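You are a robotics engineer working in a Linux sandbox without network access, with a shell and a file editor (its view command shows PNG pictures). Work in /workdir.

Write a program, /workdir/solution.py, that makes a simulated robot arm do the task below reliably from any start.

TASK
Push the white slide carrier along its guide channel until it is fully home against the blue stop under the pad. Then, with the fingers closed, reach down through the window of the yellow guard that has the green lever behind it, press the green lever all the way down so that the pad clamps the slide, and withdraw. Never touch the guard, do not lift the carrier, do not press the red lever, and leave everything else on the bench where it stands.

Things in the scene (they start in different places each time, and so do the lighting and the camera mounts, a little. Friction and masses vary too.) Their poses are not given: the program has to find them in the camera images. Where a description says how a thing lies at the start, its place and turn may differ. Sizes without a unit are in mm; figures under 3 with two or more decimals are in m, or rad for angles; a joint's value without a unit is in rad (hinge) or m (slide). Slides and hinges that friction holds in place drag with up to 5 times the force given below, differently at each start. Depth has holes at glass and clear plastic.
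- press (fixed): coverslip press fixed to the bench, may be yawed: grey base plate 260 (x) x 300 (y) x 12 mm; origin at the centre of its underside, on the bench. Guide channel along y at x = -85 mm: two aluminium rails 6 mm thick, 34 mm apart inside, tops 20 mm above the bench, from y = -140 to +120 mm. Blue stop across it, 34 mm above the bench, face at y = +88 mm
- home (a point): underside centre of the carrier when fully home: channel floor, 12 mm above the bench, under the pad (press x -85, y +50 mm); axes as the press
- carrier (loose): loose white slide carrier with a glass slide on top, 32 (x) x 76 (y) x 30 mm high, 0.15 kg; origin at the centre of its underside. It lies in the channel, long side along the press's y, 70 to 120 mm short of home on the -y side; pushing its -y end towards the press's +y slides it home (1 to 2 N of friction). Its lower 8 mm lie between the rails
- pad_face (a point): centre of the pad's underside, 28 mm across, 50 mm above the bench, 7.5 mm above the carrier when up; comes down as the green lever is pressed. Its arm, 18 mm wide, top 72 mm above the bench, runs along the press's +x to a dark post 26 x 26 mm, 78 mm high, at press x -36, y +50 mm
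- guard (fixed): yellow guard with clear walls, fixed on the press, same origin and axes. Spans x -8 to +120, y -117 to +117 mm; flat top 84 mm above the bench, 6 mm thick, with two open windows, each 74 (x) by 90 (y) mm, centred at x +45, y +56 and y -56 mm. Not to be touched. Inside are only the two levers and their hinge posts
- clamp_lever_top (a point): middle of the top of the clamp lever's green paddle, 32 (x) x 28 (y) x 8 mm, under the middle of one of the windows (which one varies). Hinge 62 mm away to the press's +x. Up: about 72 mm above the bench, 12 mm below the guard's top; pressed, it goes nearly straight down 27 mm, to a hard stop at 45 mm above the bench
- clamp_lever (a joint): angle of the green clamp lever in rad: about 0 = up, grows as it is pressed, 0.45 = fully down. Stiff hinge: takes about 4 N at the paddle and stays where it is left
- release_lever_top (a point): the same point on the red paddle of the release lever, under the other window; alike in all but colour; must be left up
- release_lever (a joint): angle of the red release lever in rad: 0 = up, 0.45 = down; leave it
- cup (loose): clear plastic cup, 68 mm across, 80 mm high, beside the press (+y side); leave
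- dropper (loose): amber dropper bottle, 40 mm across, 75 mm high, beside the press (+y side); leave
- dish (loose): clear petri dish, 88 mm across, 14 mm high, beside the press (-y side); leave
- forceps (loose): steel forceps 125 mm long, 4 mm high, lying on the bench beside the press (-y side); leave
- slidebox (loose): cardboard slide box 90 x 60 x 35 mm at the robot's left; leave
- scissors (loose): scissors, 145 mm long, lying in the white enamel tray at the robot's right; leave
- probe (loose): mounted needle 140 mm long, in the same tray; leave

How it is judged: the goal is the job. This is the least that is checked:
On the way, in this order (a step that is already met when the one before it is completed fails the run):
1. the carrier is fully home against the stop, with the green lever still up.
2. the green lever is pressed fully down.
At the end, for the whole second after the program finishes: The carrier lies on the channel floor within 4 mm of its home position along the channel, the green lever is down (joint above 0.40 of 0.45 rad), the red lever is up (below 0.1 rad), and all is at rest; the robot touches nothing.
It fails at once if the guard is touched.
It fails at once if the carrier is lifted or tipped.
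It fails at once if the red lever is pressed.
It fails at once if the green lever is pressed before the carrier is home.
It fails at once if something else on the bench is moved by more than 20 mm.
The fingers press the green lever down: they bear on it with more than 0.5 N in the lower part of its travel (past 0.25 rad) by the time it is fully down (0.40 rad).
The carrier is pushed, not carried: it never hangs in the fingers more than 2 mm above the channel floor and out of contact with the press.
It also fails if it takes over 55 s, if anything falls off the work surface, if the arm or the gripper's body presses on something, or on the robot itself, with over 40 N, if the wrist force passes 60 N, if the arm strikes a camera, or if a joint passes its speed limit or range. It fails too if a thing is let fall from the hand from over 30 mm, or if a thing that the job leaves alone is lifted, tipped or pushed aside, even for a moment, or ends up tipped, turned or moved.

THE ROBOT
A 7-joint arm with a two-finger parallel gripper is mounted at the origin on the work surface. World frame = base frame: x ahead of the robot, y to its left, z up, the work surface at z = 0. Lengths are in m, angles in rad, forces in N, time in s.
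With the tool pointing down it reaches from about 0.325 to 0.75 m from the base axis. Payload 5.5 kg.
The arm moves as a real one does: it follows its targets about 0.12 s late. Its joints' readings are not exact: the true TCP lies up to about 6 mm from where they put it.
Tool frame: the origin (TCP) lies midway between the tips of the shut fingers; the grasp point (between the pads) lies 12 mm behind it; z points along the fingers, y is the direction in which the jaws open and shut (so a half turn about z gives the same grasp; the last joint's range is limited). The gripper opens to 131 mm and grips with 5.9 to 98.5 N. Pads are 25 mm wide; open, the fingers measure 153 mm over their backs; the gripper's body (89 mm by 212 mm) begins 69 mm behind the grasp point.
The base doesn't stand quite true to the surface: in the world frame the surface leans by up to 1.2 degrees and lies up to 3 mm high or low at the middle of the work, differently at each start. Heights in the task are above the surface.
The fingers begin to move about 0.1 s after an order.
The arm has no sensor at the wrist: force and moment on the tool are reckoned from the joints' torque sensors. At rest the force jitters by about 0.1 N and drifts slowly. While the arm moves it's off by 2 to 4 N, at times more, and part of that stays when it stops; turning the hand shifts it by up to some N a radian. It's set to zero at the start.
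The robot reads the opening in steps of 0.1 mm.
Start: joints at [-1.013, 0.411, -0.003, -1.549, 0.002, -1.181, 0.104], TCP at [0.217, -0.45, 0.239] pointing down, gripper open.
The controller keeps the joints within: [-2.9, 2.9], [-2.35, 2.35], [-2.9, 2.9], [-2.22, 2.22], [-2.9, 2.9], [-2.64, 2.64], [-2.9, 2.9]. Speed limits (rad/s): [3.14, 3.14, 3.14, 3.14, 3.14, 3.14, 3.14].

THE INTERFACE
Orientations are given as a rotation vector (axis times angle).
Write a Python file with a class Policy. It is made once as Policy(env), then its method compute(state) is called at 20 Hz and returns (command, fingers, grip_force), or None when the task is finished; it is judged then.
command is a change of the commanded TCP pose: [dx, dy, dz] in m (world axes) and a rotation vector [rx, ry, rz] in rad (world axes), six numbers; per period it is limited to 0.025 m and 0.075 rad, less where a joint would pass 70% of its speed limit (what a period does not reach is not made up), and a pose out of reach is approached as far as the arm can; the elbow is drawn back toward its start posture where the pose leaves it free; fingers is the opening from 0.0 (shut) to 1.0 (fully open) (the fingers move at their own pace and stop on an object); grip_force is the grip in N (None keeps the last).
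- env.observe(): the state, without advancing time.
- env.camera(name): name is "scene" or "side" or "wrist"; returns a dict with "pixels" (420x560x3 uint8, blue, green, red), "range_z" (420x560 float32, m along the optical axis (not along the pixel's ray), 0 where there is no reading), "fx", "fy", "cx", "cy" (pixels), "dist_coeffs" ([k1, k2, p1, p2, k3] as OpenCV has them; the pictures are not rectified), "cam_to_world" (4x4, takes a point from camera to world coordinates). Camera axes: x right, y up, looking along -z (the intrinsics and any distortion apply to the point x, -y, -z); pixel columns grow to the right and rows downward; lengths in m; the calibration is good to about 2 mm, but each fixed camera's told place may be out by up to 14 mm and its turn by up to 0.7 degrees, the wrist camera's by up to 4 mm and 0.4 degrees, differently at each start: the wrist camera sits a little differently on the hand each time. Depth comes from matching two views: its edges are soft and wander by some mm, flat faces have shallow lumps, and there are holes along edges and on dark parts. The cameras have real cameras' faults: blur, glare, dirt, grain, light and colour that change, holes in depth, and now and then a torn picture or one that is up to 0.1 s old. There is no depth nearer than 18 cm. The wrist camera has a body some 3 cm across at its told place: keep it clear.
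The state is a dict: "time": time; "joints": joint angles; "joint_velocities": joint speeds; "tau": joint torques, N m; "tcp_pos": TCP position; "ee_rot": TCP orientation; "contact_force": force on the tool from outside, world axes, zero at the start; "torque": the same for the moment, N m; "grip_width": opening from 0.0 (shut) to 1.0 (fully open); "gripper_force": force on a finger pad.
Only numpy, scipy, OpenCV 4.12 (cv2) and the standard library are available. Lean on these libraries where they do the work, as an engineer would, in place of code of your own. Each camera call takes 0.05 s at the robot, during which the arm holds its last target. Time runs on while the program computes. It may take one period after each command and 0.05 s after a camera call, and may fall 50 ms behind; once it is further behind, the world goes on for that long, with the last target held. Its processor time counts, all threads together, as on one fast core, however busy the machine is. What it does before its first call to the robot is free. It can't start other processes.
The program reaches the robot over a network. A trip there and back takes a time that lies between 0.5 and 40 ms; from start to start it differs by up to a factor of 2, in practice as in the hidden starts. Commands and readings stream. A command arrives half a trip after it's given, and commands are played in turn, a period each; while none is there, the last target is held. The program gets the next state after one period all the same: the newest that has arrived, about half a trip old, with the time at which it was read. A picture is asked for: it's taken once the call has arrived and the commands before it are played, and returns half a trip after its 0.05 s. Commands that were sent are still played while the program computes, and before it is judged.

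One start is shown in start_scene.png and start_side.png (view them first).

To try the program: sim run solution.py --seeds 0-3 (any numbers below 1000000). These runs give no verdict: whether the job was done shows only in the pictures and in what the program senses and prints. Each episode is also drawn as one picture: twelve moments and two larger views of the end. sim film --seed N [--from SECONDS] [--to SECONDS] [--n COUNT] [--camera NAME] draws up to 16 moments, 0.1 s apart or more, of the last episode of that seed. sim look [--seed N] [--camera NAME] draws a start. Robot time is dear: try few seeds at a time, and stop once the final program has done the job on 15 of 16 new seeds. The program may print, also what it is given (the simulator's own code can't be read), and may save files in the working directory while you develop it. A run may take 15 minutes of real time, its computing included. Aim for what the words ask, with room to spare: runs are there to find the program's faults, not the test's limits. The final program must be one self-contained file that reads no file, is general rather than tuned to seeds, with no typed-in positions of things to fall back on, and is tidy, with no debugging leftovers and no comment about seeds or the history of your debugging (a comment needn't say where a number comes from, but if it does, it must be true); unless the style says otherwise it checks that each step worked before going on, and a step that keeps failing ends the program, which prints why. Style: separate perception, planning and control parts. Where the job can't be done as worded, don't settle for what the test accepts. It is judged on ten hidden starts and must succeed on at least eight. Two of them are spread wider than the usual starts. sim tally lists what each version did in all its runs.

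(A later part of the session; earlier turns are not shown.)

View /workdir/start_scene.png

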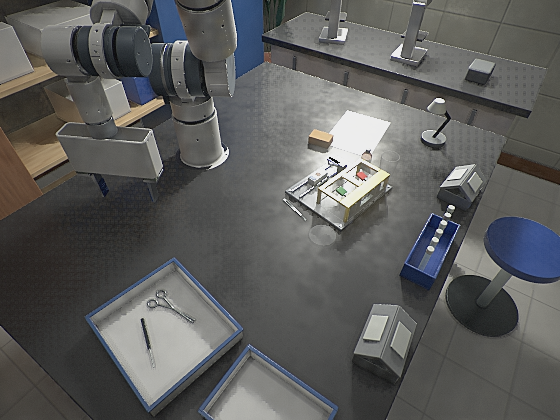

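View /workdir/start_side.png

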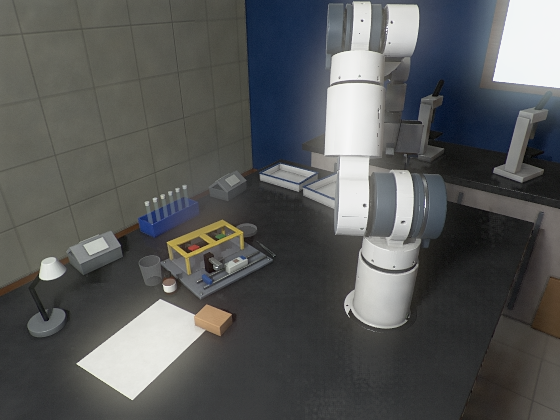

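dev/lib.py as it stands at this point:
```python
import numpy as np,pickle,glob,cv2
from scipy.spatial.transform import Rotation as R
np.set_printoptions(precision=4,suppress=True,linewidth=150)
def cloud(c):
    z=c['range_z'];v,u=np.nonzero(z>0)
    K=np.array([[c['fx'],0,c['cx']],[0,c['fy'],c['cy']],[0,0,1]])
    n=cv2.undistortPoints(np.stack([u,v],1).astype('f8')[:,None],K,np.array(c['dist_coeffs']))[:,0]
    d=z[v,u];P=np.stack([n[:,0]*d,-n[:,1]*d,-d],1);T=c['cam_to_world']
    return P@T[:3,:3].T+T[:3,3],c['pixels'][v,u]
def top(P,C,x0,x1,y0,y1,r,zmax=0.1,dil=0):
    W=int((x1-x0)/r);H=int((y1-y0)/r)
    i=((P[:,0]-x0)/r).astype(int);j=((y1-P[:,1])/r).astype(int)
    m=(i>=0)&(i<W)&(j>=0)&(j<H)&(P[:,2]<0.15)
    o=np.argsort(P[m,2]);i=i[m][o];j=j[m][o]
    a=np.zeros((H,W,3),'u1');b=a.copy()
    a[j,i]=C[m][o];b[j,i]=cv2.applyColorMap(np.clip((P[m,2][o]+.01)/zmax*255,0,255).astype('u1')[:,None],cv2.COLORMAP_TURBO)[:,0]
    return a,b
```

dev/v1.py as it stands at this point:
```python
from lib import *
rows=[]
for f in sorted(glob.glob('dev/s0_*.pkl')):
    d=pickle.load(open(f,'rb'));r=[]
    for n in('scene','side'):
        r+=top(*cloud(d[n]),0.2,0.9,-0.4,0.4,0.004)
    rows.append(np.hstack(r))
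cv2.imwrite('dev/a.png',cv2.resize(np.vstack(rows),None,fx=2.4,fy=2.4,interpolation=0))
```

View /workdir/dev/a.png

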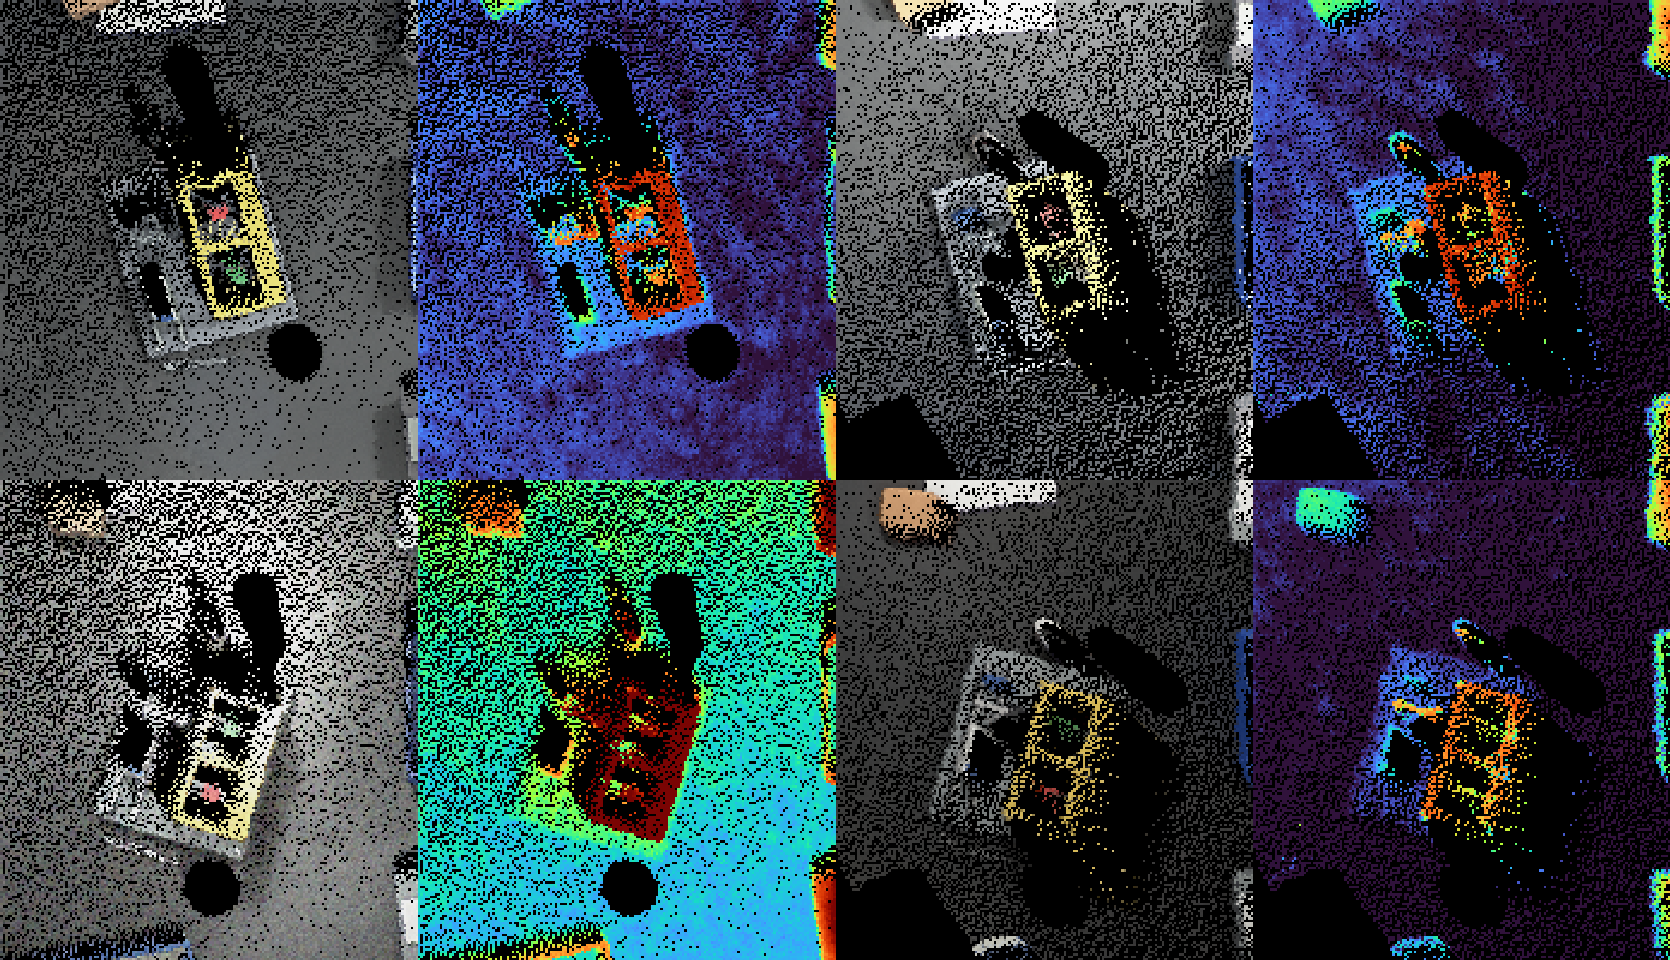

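```bash
cd /workdir; cat > dev/coarse.py <<'E'
from lib import *
from scipy.optimize import least_squares
def bench(P):
    r=np.hypot(P[:,0],P[:,1])
    Q=P[(P[:,0]>0.2)&(r<0.85)&(abs(P[:,1])<0.4)&(abs(P[:,2])<0.06)]
    Q=Q[::max(1,len(Q)//3000)]
    A=np.c_[Q[:,:2],np.ones(len(Q))]
    rng=np.random.default_rng(0)
    c=np.linalg.solve(A[idx:=rng.integers(len(Q),size=(200,3))]+1e-9*np.eye(3),Q[idx,2][...,None])[...,0]
    c=c[np.argmax((abs(A@c.T-Q[:,2:])<0.003).sum(0))]
    for _ in range(3):
        m=abs(A@c-Q[:,2])<0.004;c=np.linalg.lstsq(A[m],Q[m,2],rcond=None)[0]
    return c
def box(x,y,x0,x1,y0,y1): return (x>=x0)&(x<=x1)&(y>=y0)&(y<=y1)
def coarse(c):
    P,C=cloud(c);pl=bench(P);h=P[:,2]-P[:,:2]@pl[:2]-pl[2]
    r=0.005;x0,y0=0.05,-0.6;W,H=200,240
    i=((P[:,0]-x0)/r).astype(int);j=((P[:,1]-y0)/r).astype(int);m=(i>=0)&(i<W)&(j>=0)&(j<H)
    L=np.zeros((H,W,3),'f4')
    for k,(hh,t) in enumerate(((0,.005),(.013,.006),(.082,.01))):
        s=m&(abs(h-hh)<t);L[j[s],i[s],k]=1
    g=np.arange(-42,43)*r;X,Y=np.meshgrid(g,g);best=[]
    for yaw in np.radians(np.arange(-180,180,5)):
        x=X*np.cos(yaw)+Y*np.sin(yaw);y=-X*np.sin(yaw)+Y*np.cos(yaw)
        plate=box(x,y,-.13,.13,-.15,.15);ring=box(x,y,-.15,.15,-.17,.17)&~plate
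        guard=box(x,y,-.008,.12,-.117,.117);frame=guard&~box(x,abs(y),.008,.082,.011,.101)
        T=np.stack([.5*ring-.5*plate,.5*(plate&~guard)-.5*ring,2.*frame-1.*((plate|ring)&~guard)],2).astype('f4')
        _,s,_,(u,v)=cv2.minMaxLoc(cv2.matchTemplate(L,T,cv2.TM_CCORR))
        best.append((s,x0+(u+42.5)*r,y0+(v+42.5)*r,yaw))
    return max(best),pl
if __name__=='__main__':
  import time
  for f in sorted(glob.glob('dev/s0_*.pkl')):
    d=pickle.load(open(f,'rb'))
    for n in('scene','side'):
        t=time.process_time();b,pl=coarse(d[n]);print(np.array(b),pl,time.process_time()-t)
E
python3 dev/coarse.py
cat dev/lib.py dev/coarse.py | grep -v "^from lib" | sed '/^if __name__/,$d' > dev/p1.py
cat >> dev/p1.py <<'E'
import time
class Policy:
    def __init__(s,env):
        s.env=env;s.st=env.observe();s.p=s.st['tcp_pos'].copy();s.r=R.from_rotvec(s.st['ee_rot']);s.g=s.run();s.d={};s.log=[]
    def compute(s,st):
        s.st=st;s.log.append((st,s.p.copy(),s.r.as_rotvec()))
        c=next(s.g,None)
        if c is None: s.d['log']=s.log;pickle.dump(s.d,open('/workdir/dev/s1_%d.pkl'%int(time.time()*10),'wb'));return None
        return c,0.0,40.
    def move(s,p,yaw,v=0.25):
        r=R.from_euler('z',yaw)*R.from_euler('x',np.pi);dp=np.array(p)-s.p;dr=(r*s.r.inv()).as_rotvec()
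        n=int(max(np.linalg.norm(dp)/v,np.linalg.norm(dr)/0.8,0.4)*1.5*20);u=np.linspace(0,1,n+1)
        for a in np.diff(3*u**2-2*u**3):
            s.p=s.p+dp*a;s.r=R.from_rotvec(dr*a)*s.r;yield np.r_[dp*a,dr*a]
        for _ in range(12): yield np.zeros(6)
        print(s.st['time'],s.st['tcp_pos']-s.p,(R.from_rotvec(s.st['ee_rot'])*s.r.inv()).as_rotvec(),s.st['joints'],s.st['contact_force'])
    def run(s):
        for n in('scene','side'): s.d[n]=s.env.camera(n)
        b,_=coarse(s.d['scene']);print(b);_,x,y,yaw=b
        Q=R.from_euler('z',yaw)
        for k,(p,a) in enumerate([((-.06,0,.20),0),((-.06,0,.14),0),((-.085,-.13,.13),0),((0.0,0,.14),0),((0,0,.16),1.57),((0,0,.16),-1.57)]):
            yield from s.move(Q.apply(p)+[x,y,0],yaw+a)
            s.d[k]=s.env.camera('wrist');s.d[k]['st']=s.st
        s.d['scene2']=s.env.camera('scene');s.d['side2']=s.env.camera('side')
E
sim run dev/p1.py --seeds 1-2
cat > dev/v2.py <<'E'
from lib import *
for q,f in enumerate(sorted(glob.glob('dev/s1_*.pkl'))):
    d=pickle.load(open(f,'rb'));rows=[]
    for ks in((0,1,2),(3,4,5)):
        rows.append(np.hstack([d[n]['pixels'] for n in ks]))
        rows.append(np.hstack([cv2.applyColorMap(np.clip((d[n]['range_z']-.15)*850,0,255).astype('u1'),cv2.COLORMAP_TURBO) for n in ks]))
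    cv2.imwrite('dev/a%d.png'%q,np.vstack(rows))
E
python3 dev/v2.py
```

View /workdir/dev/a0.png

View /workdir/dev/a1.png

```text
[1716.        0.5325   -0.0175    0.2618] [-0.0135  0.0038  0.003 ] 0.757471681
[1230.5       0.5225   -0.0225    0.2618] [-0.0196 -0.0025  0.0023] 0.7331971519999998
[1581.5       0.5225   -0.0575   -0.2618] [-0.0064  0.0212  0.0258] 0.7229778630000001
[1148.        0.5175   -0.0475   -0.2618] [-0.009   0.0144 -0.0114] 0.741712975
seed 1: ran (19.61 s, 0.22 s of it while the program computed)
  peaks (forces smoothed over 0.04 s; joint_speed as a share of its limit): {'wrist_N': 1.97, 'joint_speed': 0.24}
  printed:
    (1716.0, 0.5325, -0.01749999999999996, np.float64(0.2617993877991494))
    3.8333 [ 0.0014 -0.0043  0.0058] [ 0.0028 -0.0134 -0.    ] [-0.1088  0.3329  0.1823 -1.7585 -0.0664 -1.0427 -0.1653] [ 2.0877  8.9937 -1.0671]
    5.0917 [ 0.0007 -0.0041  0.0055] [ 0.0033 -0.0127 -0.0005] [-0.0319  0.4366  0.0836 -1.808  -0.0421 -0.886  -0.1913] [1.8139 6.4089 1.9945]
    6.5 [ 0.0013 -0.0043  0.0058] [ 0.0034 -0.0136 -0.001 ] [-0.2687  0.5317  0.0437 -1.6806 -0.0198 -0.9173 -0.48  ] [-0.3738  7.4153  0.0345]
    8.0583 [ 0.0019 -0.0028  0.0055] [ 0.0039 -0.0134  0.0012] [ 0.022   0.5537  0.0539 -1.6062 -0.0308 -0.9689 -0.1781] [2.6771 6.2406 2.232 ]
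    11.6167 [ 0.0022 -0.0042  0.0079] [ 0.0129 -0.0007 -0.0002] [-0.0904  0.4956  0.2028 -1.6172 -0.0966 -1.0376 -1.694 ] [-3.9064  8.0358 -0.5389]
    18.1333 [ 0.0013 -0.0042  0.0058] [-0.0133 -0.0032 -0.0008] [ 0.19    0.6236 -0.1968 -1.474   0.1163 -1.0532  1.2811] [-0.7268  1.817   0.593 ]
seed 2: ran (20.27 s, 0.18 s of it while the program computed)
  peaks (forces smoothed over 0.04 s; joint_speed as a share of its limit): {'wrist_N': 2.3, 'joint_speed': 0.24}
  printed:
    (1545.5, 0.5675, 0.0675, np.float64(-0.2617993877991494))
    4.5 [ 0.0008 -0.0036  0.0024] [-0.0032 -0.0066 -0.0008] [ 0.1312  0.4217  0.1813 -1.6325 -0.089  -1.0897  0.6003] [2.2434 1.1224 2.2788]
    5.7583 [-0.0001 -0.0036  0.002 ] [-0.0031 -0.0053 -0.0008] [ 0.1907  0.5145  0.0992 -1.6849 -0.0658 -0.9411  0.5782] [-0.5948  0.318   1.5288]
    7.1667 [-0.0003 -0.0037  0.0022] [-0.0027 -0.0058 -0.0015] [ 0.0431  0.4496 -0.0168 -1.8507  0.006  -0.8357  0.2873] [0.1355 1.14   0.3284]
    8.725 [ 0.0007 -0.0035  0.0025] [-0.0025 -0.0067 -0.0016] [ 0.1603  0.6286  0.0744 -1.4773 -0.0555 -1.0316  0.5121] [-0.0526 -0.4889 -1.3902]
    12.2833 [ 0.0016 -0.0033  0.0047] [ 0.0065 -0.0069 -0.0005] [ 0.0456  0.5601  0.2397 -1.5151 -0.1386 -1.0751 -0.9928] [-0.857   0.8959 -0.281 ]
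    18.7917 [ 0.0007 -0.0035  0.0024] [-0.0065  0.0028 -0.0011] [ 0.2852  0.685  -0.1338 -1.3529  0.0876 -1.1136  1.9751] [-0.5869 -0.1166  1.7798]
seed 1 drawn, picture: /workdir/pics/film_4_1.png
seed 2 drawn, picture: /workdir/pics/film_4_2.png
2 run
```

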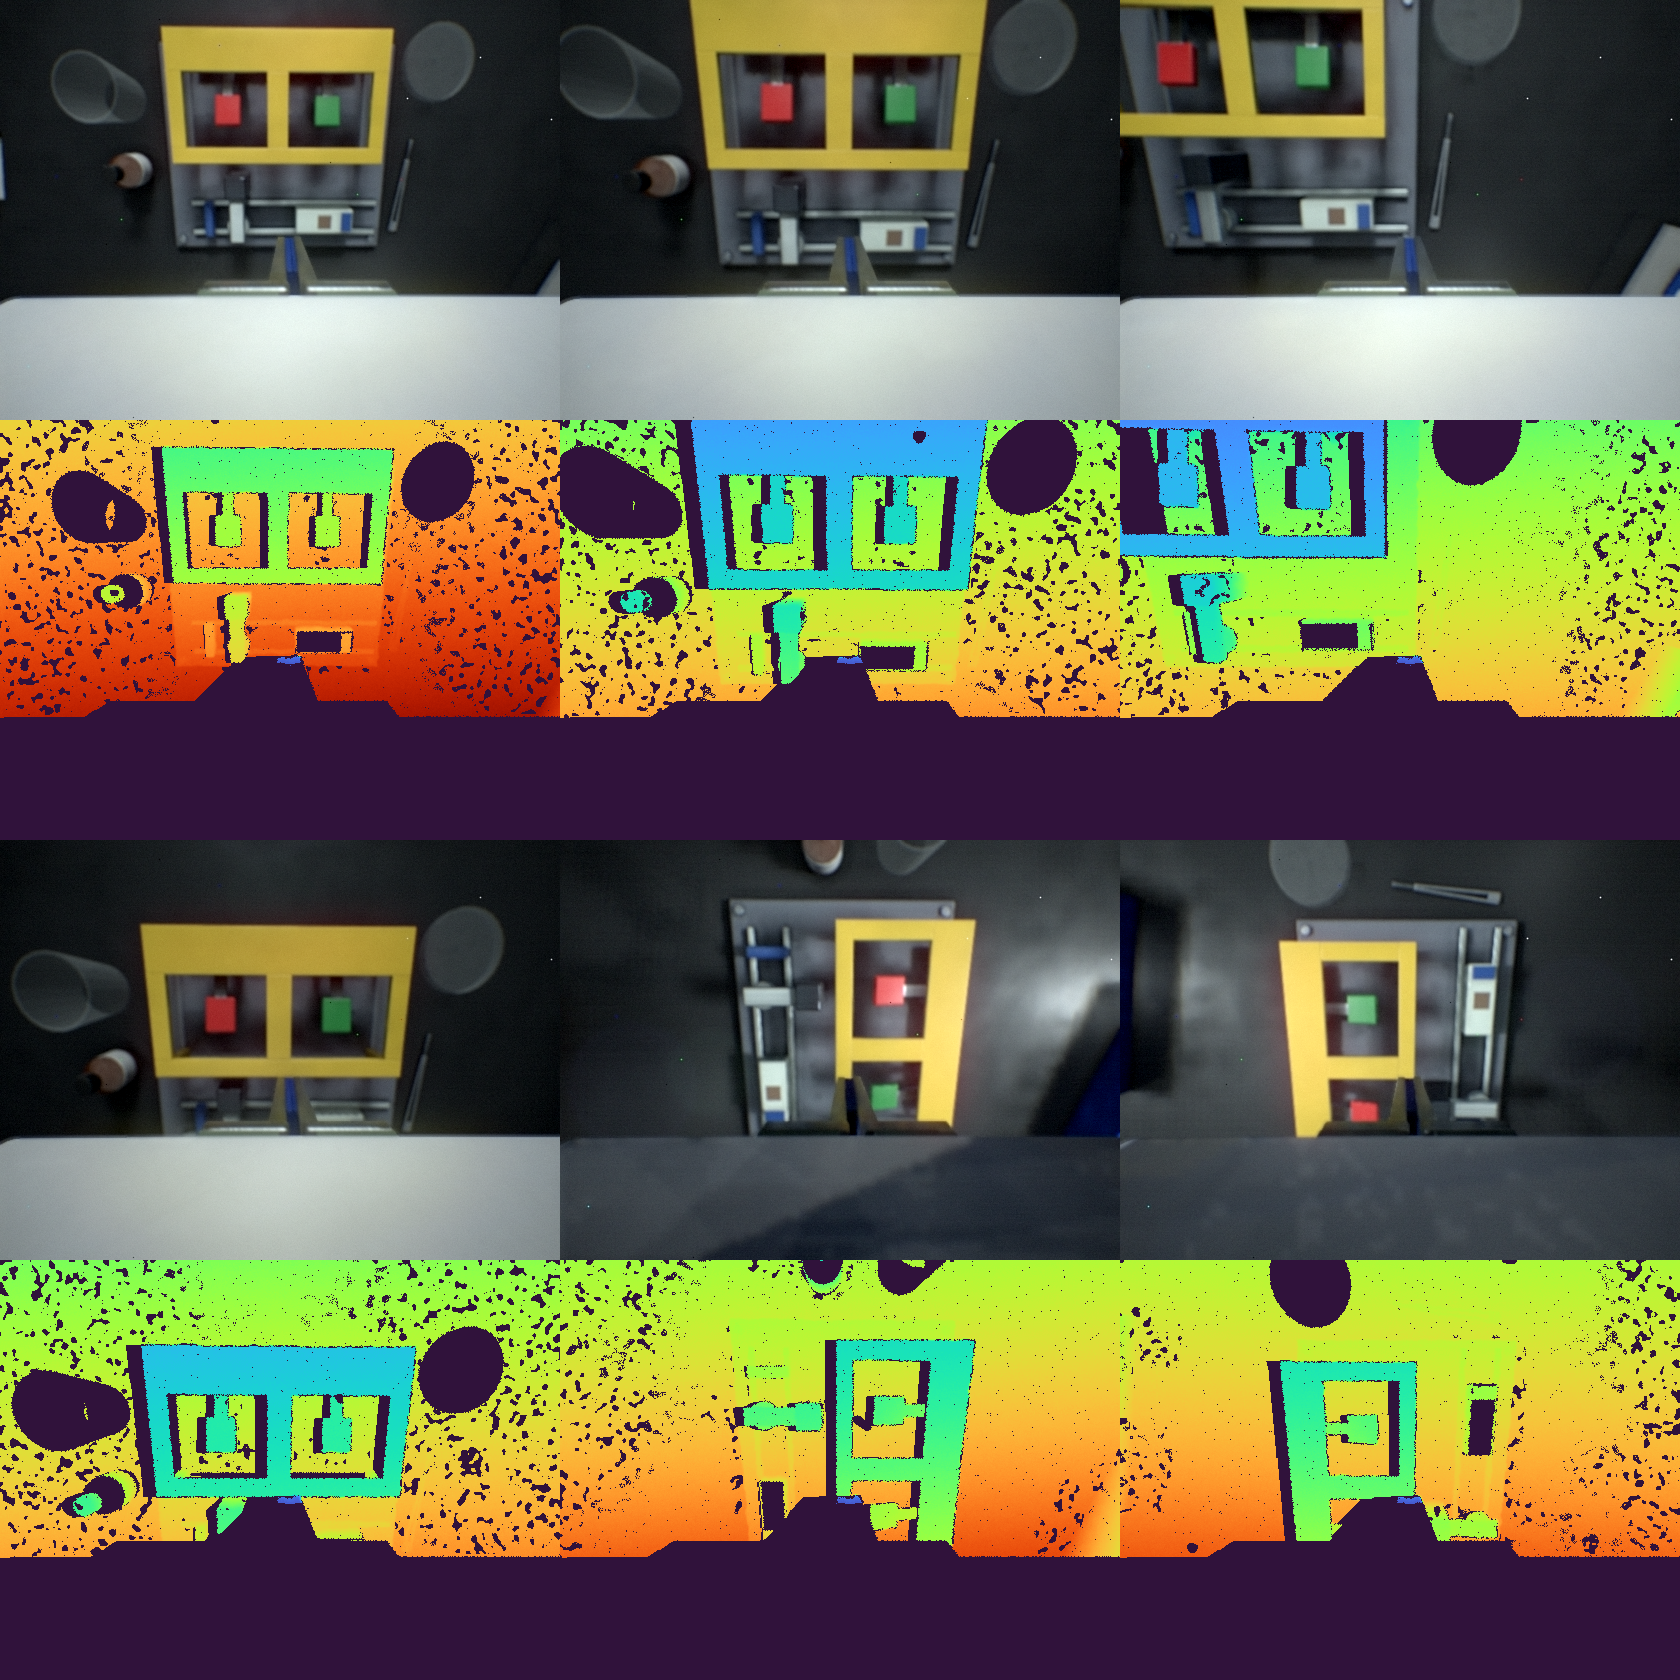

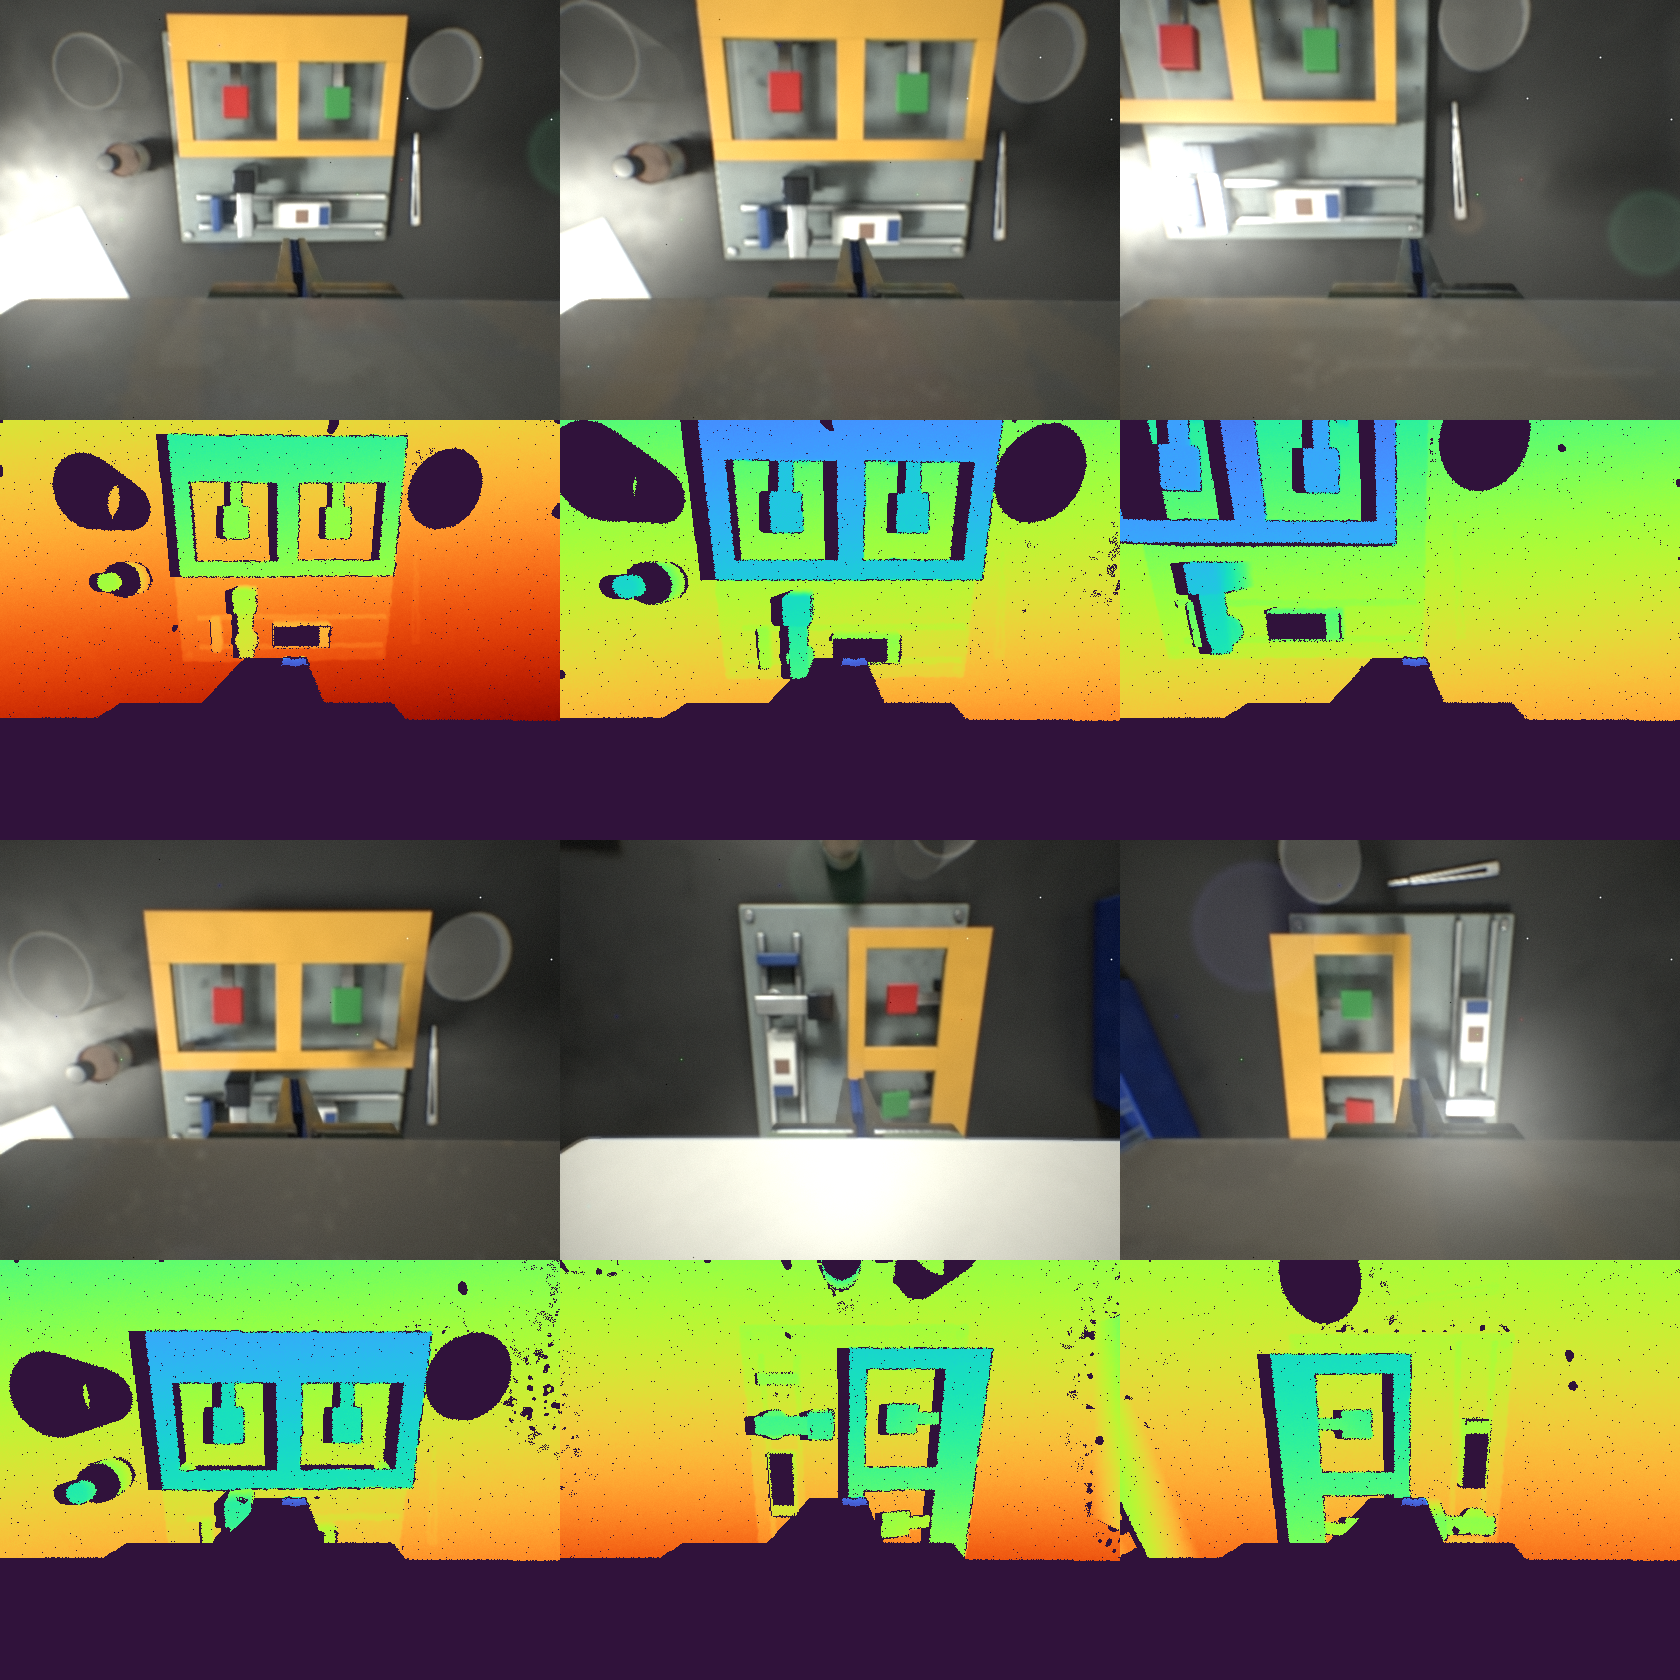

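```bash
cd /workdir; cat > dev/v3.py <<'E'
from coarse import *
def proj(c,P):
    T=c['cam_to_world'];q=(P-T[:3,3])@T[:3,:3]*[1,-1,-1]
    K=np.array([[c['fx'],0,c['cx']],[0,c['fy'],c['cy']],[0,0,1]])
    return cv2.projectPoints(q.reshape(-1,3),np.zeros(3),np.zeros(3),K,np.array(c['dist_coeffs']))[0].reshape(P.shape[:-1]+(2,)).astype('f4')
g=np.arange(-160,161)*.001;X,Y=np.meshgrid(g,g)
tm=cv2.GaussianBlur((box(X,Y,-.008,.12,-.117,.117)&~box(X,abs(Y),.008,.082,.011,.101)).astype('f4'),(0,0),1)
out=[]
for q,f in enumerate(sorted(glob.glob('dev/s1_*.pkl'))):
    d=pickle.load(open(f,'rb'));b,_=coarse(d['scene']);row=[]
    for k in range(6):
        c=d[k];P,C=cloud(c);pl=bench(P);h=P[:,2]-P[:,:2]@pl[:2]-pl[2]
        H=np.full(c['range_z'].shape,-1,'f4');H[c['range_z']>0]=h
        hg=np.median(h[abs(h-.084)<.005]);hp=np.median(h[abs(h-.012)<.004])
        n=np.r_[-pl[:2],1];n/=np.linalg.norm(n)
        x,y,yaw=b[1:]
        def ortho(im,z):
            ex=np.r_[np.cos(yaw),np.sin(yaw),0];ex-=n*(ex@n);ex/=np.linalg.norm(ex);ey=np.cross(n,ex)
            W=np.r_[x,y,pl@[x,y,1]]+X[...,None]*ex+Y[...,None]*ey+z*n
            return cv2.remap(im,proj(c,W),None,cv2.INTER_LINEAR if im.ndim==3 else 0)
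        for it in range(2):
            m=(abs(ortho(H,hg)-hg)<.006).astype('f4')
            cc,M=cv2.findTransformECC(tm,m,np.eye(2,3,dtype='f4'),cv2.MOTION_EUCLIDEAN,(3,50,1e-5),None,11 if it==0 else 5)
            t=(M@[160,160,1]-160)*.001
            x+=t[0]*np.cos(yaw)-t[1]*np.sin(yaw);y+=t[0]*np.sin(yaw)+t[1]*np.cos(yaw);yaw+=np.arctan2(M[1,0],M[0,0])
        st=c['st'];tp=(P-st['tcp_pos'])@R.from_rotvec(st['ee_rot']).as_matrix();tp=tp[np.linalg.norm(tp,axis=1)<.03]
        print(k,'cc %.2f'%cc,np.r_[x,y,pl@[x,y,1],yaw],pl[:2],'hg %.4f hp %.4f'%(hg,hp),len(tp),np.median(tp,0),np.percentile(tp[:,2],[10,90]))
        if k==0:
            a=ortho(c['pixels'],hg);a[cv2.Canny((tm*255).astype('u1'),50,100)>0]=(255,0,0);row.append(a)
        if k in(0,2):
            row.append(ortho(c['pixels'],.042));hh=ortho(H,.042);row.append(cv2.applyColorMap(np.clip(hh*2800,0,255).astype('u1'),cv2.COLORMAP_TURBO))
            if k==0: print(np.round(np.median(hh[20:200:2,70:81],1)*1000).astype(int))
    out.append(np.hstack(row))
    print([ (round(s['time'],2),np.round(s['contact_force'],1).tolist(),np.round((s['tcp_pos']-p)*1000,1).tolist()) for s,p,r in d['log'][:170:4]])
cv2.imwrite('dev/a.png',cv2.resize(np.vstack(out),None,fx=1.2,fy=1.2))
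E
python3 dev/v3.py
```

View /workdir/dev/a.png

View /workdir/pics/film_4_1.png

```text
0 cc 0.97 [ 0.5264 -0.0105 -0.0005  0.257 ] [-0.0159  0.0091] hg 0.0839 hp 0.0120 134 [ 0.0108 -0.0027 -0.0077] [-0.0118 -0.0036]
[    0     2     6    11    11    12    11    12    12    12    12    12    12    12    12    12    12    12    12    12 -1000    39    42    42
    42    42    42    42 -1000 -1000 -1000 -1000 -1000 -1000 -1000 -1000 -1000 -1000 -1000 -1000 -1000 -1000 -1000 -1000 -1000 -1000 -1000 -1000
 -1000 -1000 -1000 -1000 -1000 -1000 -1000 -1000 -1000    31    23    12    12    12    12    12    12    12    12    12    11    12    12    12
    12    12    11    11    12    12    12    12    12    12    13    12    12    12    12    12    19    55]
1 cc 0.96 [ 0.5259 -0.0119 -0.0006  0.259 ] [-0.0158  0.0082] hg 0.0839 hp 0.0121 137 [ 0.0106 -0.0023 -0.008 ] [-0.0118 -0.0031]
2 cc 0.58 [ 0.5288 -0.0132  0.0005  0.252 ] [-0.0134  0.0071] hg 0.0839 hp 0.0120 141 [ 0.0106 -0.0027 -0.0078] [-0.0117  0.0025]
3 cc 0.97 [ 0.5268 -0.0103 -0.0009  0.2574] [-0.0159  0.0089] hg 0.0839 hp 0.0120 139 [ 0.0106 -0.0022 -0.0079] [-0.0115 -0.0017]
4 cc 0.83 [ 0.5257 -0.0156 -0.0009  0.2537] [-0.0135  0.0056] hg 0.0839 hp 0.0120 133 [ 0.0107 -0.0028 -0.0078] [-0.0118 -0.0032]
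5 cc 0.79 [ 0.5319 -0.0106 -0.0011  0.2637] [-0.0109  0.0114] hg 0.0840 hp 0.0121 133 [ 0.0106 -0.0028 -0.0081] [-0.0118 -0.0011]
[(0.0, [0.0, 0.0, 0.0], [0.0, 0.0, 0.0]), (0.53, [-1.2, 0.4, -0.2], [-3.4, -5.7, 0.7]), (0.73, [-2.1, 0.4, -0.8], [-6.7, -13.4, 4.7]), (0.93, [-0.9, 2.0, -0.0], [-8.0, -18.3, 6.6]), (1.13, [2.0, 1.7, 1.3], [-9.9, -22.2, 7.3]), (1.33, [1.8, -0.1, 2.0], [-11.7, -25.1, 7.8]), (1.53, [2.3, 4.1, 0.8], [-12.9, -27.1, 8.2]), (1.73, [1.4, 4.0, 1.4], [-13.6, -28.2, 8.5]), (1.93, [3.3, 4.0, 0.1], [-13.7, -28.3, 8.6]), (2.13, [0.7, 4.6, -0.2], [-13.3, -27.4, 8.6]), (2.33, [2.6, 4.6, 0.5], [-12.5, -25.7, 10.8]), (2.53, [1.2, 5.6, -0.3], [-13.0, -22.6, 9.7]), (2.73, [-0.1, 7.0, -0.9], [-9.9, -19.0, 9.4]), (2.93, [0.4, 6.6, 0.7], [-5.5, -14.7, 7.3]), (3.13, [2.0, 7.7, 0.6], [-1.9, -8.9, 6.1]), (3.33, [0.9, 7.3, 0.2], [2.0, -2.7, 5.7]), (3.53, [2.2, 8.5, 0.1], [1.6, -4.9, 6.0]), (3.73, [2.3, 8.4, -0.5], [1.4, -4.4, 5.8]), (3.99, [1.8, 8.6, -0.2], [1.2, -4.2, 10.0]), (4.19, [2.3, 5.8, 0.9], [4.4, -4.2, 23.5]), (4.39, [0.7, 6.7, -0.9], [2.6, -4.0, 19.7]), (4.59, [1.3, 7.2, -0.8], [1.2, -4.0, 6.4]), (4.79, [1.8, 7.5, 1.3], [0.5, -4.2, 5.7]), (4.99, [2.0, 5.6, 1.6], [-0.0, -4.2, 5.3]), (5.25, [1.7, 8.0, 2.3], [0.9, 2.2, 6.1]), (5.45, [0.6, 6.5, 1.1], [1.2, 24.3, 7.9]), (5.65, [1.2, 7.8, -1.5], [0.9, 26.9, 7.9]), (5.85, [1.0, 5.0, 0.1], [1.2, 11.9, 6.4]), (6.05, [0.5, 6.6, 0.5], [1.4, -3.3, 5.0]), (6.25, [-0.5, 7.8, 0.5], [1.3, -4.6, 6.1]), (6.45, [-0.9, 7.8, 0.2], [1.3, -4.4, 5.8]), (6.71, [-1.0, 6.8, 0.6], [-2.1, -14.1, 5.1]), (6.91, [1.6, 5.9, -0.5], [-7.0, -28.4, 3.3]), (7.11, [0.5, 7.4, 0.5], [-8.8, -32.6, 3.8]), (7.31, [0.8, 7.8, 2.0], [-6.3, -24.9, 4.8]), (7.51, [1.2, 8.2, 1.5], [-0.4, -6.9, 5.6]), (7.71, [2.3, 6.8, 1.2], [0.7, -4.9, 5.7]), (7.91, [2.6, 6.2, 1.1], [1.5, -3.9, 5.6]), (8.17, [3.4, 6.5, 2.3], [1.8, -3.8, 5.7]), (8.37, [1.8, 5.8, 2.4], [1.4, -4.2, 5.4]), (8.57, [1.0, 6.3, 1.6], [1.1, -4.4, 4.4]), (8.77, [2.2, 8.7, 0.4], [2.3, -3.5, 3.1]),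 (8.97, [0.2, 8.2, -0.9], [2.1, -3.6, 2.9])]
0 cc 0.97 [ 0.5725  0.0657  0.0018 -0.2603] [0.0034 0.0219] hg 0.0838 hp 0.0120 162 [ 0.0096  0.0005 -0.0087] [-0.012  -0.0028]
[    0     0     2     9    12    12    12    12    12    12    12    12    12    12    13    12    12    13    12    12    11    13    11    12
    11    12    12    12    12    12    12    12    13    13    13    12    12    12    12    12    11 -1000    42    42    42    42    42    42
 -1000 -1000 -1000 -1000 -1000 -1000 -1000 -1000 -1000 -1000 -1000 -1000 -1000 -1000 -1000 -1000 -1000 -1000 -1000 -1000 -1000 -1000 -1000 -1000
 -1000 -1000 -1000 -1000 -1000 -1000    37    15    12    12    13    13    12    11    12    13    19    60]
1 cc 0.86 [ 0.5718  0.065   0.0016 -0.2628] [0.0036 0.0212] hg 0.0839 hp 0.0120 165 [ 0.0096  0.0006 -0.008 ] [-0.0117 -0.0032]
2 cc 0.53 [ 0.5768  0.062   0.0026 -0.2652] [0.0066 0.0189] hg 0.0839 hp 0.0120 162 [ 0.0095  0.0009 -0.0084] [-0.0122 -0.0028]
3 cc 0.97 [ 0.574   0.0657  0.0017 -0.2608] [0.0041 0.0214] hg 0.0838 hp 0.0120 161 [ 0.0098  0.0006 -0.0088] [-0.0122 -0.0032]
4 cc 0.81 [ 0.5757  0.0636  0.0018 -0.2638] [0.0085 0.0226] hg 0.0839 hp 0.0121 164 [ 0.0098  0.001  -0.0086] [-0.0122 -0.0034]
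5 cc 0.80 [ 0.5764  0.0692  0.0015 -0.2578] [0.0043 0.0258] hg 0.0839 hp 0.0120 162 [ 0.0095  0.0007 -0.008 ] [-0.0122 -0.0009]
[(0.0, [0.0, 0.0, 0.0], [0.0, 0.0, 0.0]), (0.5, [-0.7, -0.6, -0.1], [-2.5, -4.8, 1.0]), (0.7, [1.0, 0.8, -1.1], [-3.8, -11.3, 2.6]), (0.9, [-1.4, -1.0, -0.7], [-5.3, -15.4, 3.2]), (1.1, [-1.3, -1.9, 0.0], [-7.6, -19.1, 3.6]), (1.3, [-0.6, -1.0, 0.0], [-11.2, -23.1, 4.2]), (1.5, [-0.1, -1.7, -0.5], [-13.6, -26.2, 4.7]), (1.7, [-1.9, -0.7, -0.4], [-14.4, -28.3, 5.0]), (1.9, [-0.3, 0.5, 0.7], [-14.8, -29.7, 5.2]), (2.1, [-0.9, -0.7, -0.6], [-14.9, -30.5, 5.3]), (2.3, [-0.9, -0.6, 0.7], [-14.7, -30.6, 5.4]), (2.5, [0.3, -0.6, -1.2], [-15.4, -29.9, 7.2]), (2.7, [0.9, -1.1, 1.8], [-15.4, -28.8, 6.6]), (2.9, [0.3, 1.4, -1.4], [-12.6, -27.0, 6.5]), (3.1, [1.0, -0.2, -0.3], [-11.2, -24.5, 6.3]), (3.3, [0.4, -0.1, 1.0], [-8.2, -19.7, 4.7]), (3.5, [0.4, -2.0, 0.7], [-5.8, -15.3, 3.1]), (3.7, [0.0, 0.3, 0.3], [-3.3, -10.6, 2.6]), (3.9, [0.5, 1.0, 1.0], [-0.2, -2.3, 2.1]), (4.1, [2.1, -0.5, 1.1], [1.4, -4.4, 2.6]), (4.3, [1.4, -0.1, 1.9], [1.0, -3.8, 2.5]), (4.5, [2.2, 1.1, 2.3], [0.8, -3.6, 2.4]), (4.76, [0.7, 1.0, 0.8], [1.8, -3.3, 15.2]), (4.96, [-0.6, -0.1, -0.3], [1.8, -3.2, 19.5]), (5.16, [0.8, 0.1, 0.5], [1.0, -3.2, 8.7]), (5.36, [-1.0, 0.3, 1.3], [0.8, -3.4, 2.6]), (5.56, [-1.5, 1.0, 1.6], [-0.9, -3.9, 1.9]), (5.76, [-0.6, 0.3, 1.5], [-0.1, -3.6, 2.0]), (6.02, [1.4, 2.8, 1.5], [10.7, 14.9, 3.5]), (6.22, [2.1, 0.8, 0.6], [13.9, 25.3, 2.2]), (6.42, [-0.4, 2.1, -0.6], [12.2, 19.8, 2.7]), (6.62, [-1.6, 0.3, -1.1], [2.8, 0.2, 1.5]), (6.82, [1.6, 1.3, -0.1], [1.3, -2.9, 1.8]), (7.02, [0.7, 1.0, 0.5], [0.3, -4.2, 2.1]), (7.28, [-1.1, 1.2, 0.9], [-1.6, -4.5, 2.3]), (7.47, [-1.9, 0.4, -0.3], [-12.5, -17.4, 3.8]), (7.67, [0.4, -0.9, -1.9], [-20.7, -24.5, 2.1]), (7.88, [0.1, -0.3, -1.0], [-19.4, -22.7, 1.7]), (8.07, [-0.5, 2.3, 2.3], [-9.5, -12.9, 1.6]), (8.28, [-0.9, 0.5, -0.8], [-0.3, -4.3, 1.9]), (8.47, [0.3, 0.3, -0.7], [0.3, -4.3, 2.6]), (8.68, [0.1, 0.0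, -0.6], [0.8, -3.6, 2.8]), (8.93, [1.1, -0.4, -1.1], [0.7, -3.2, 2.2])]
```

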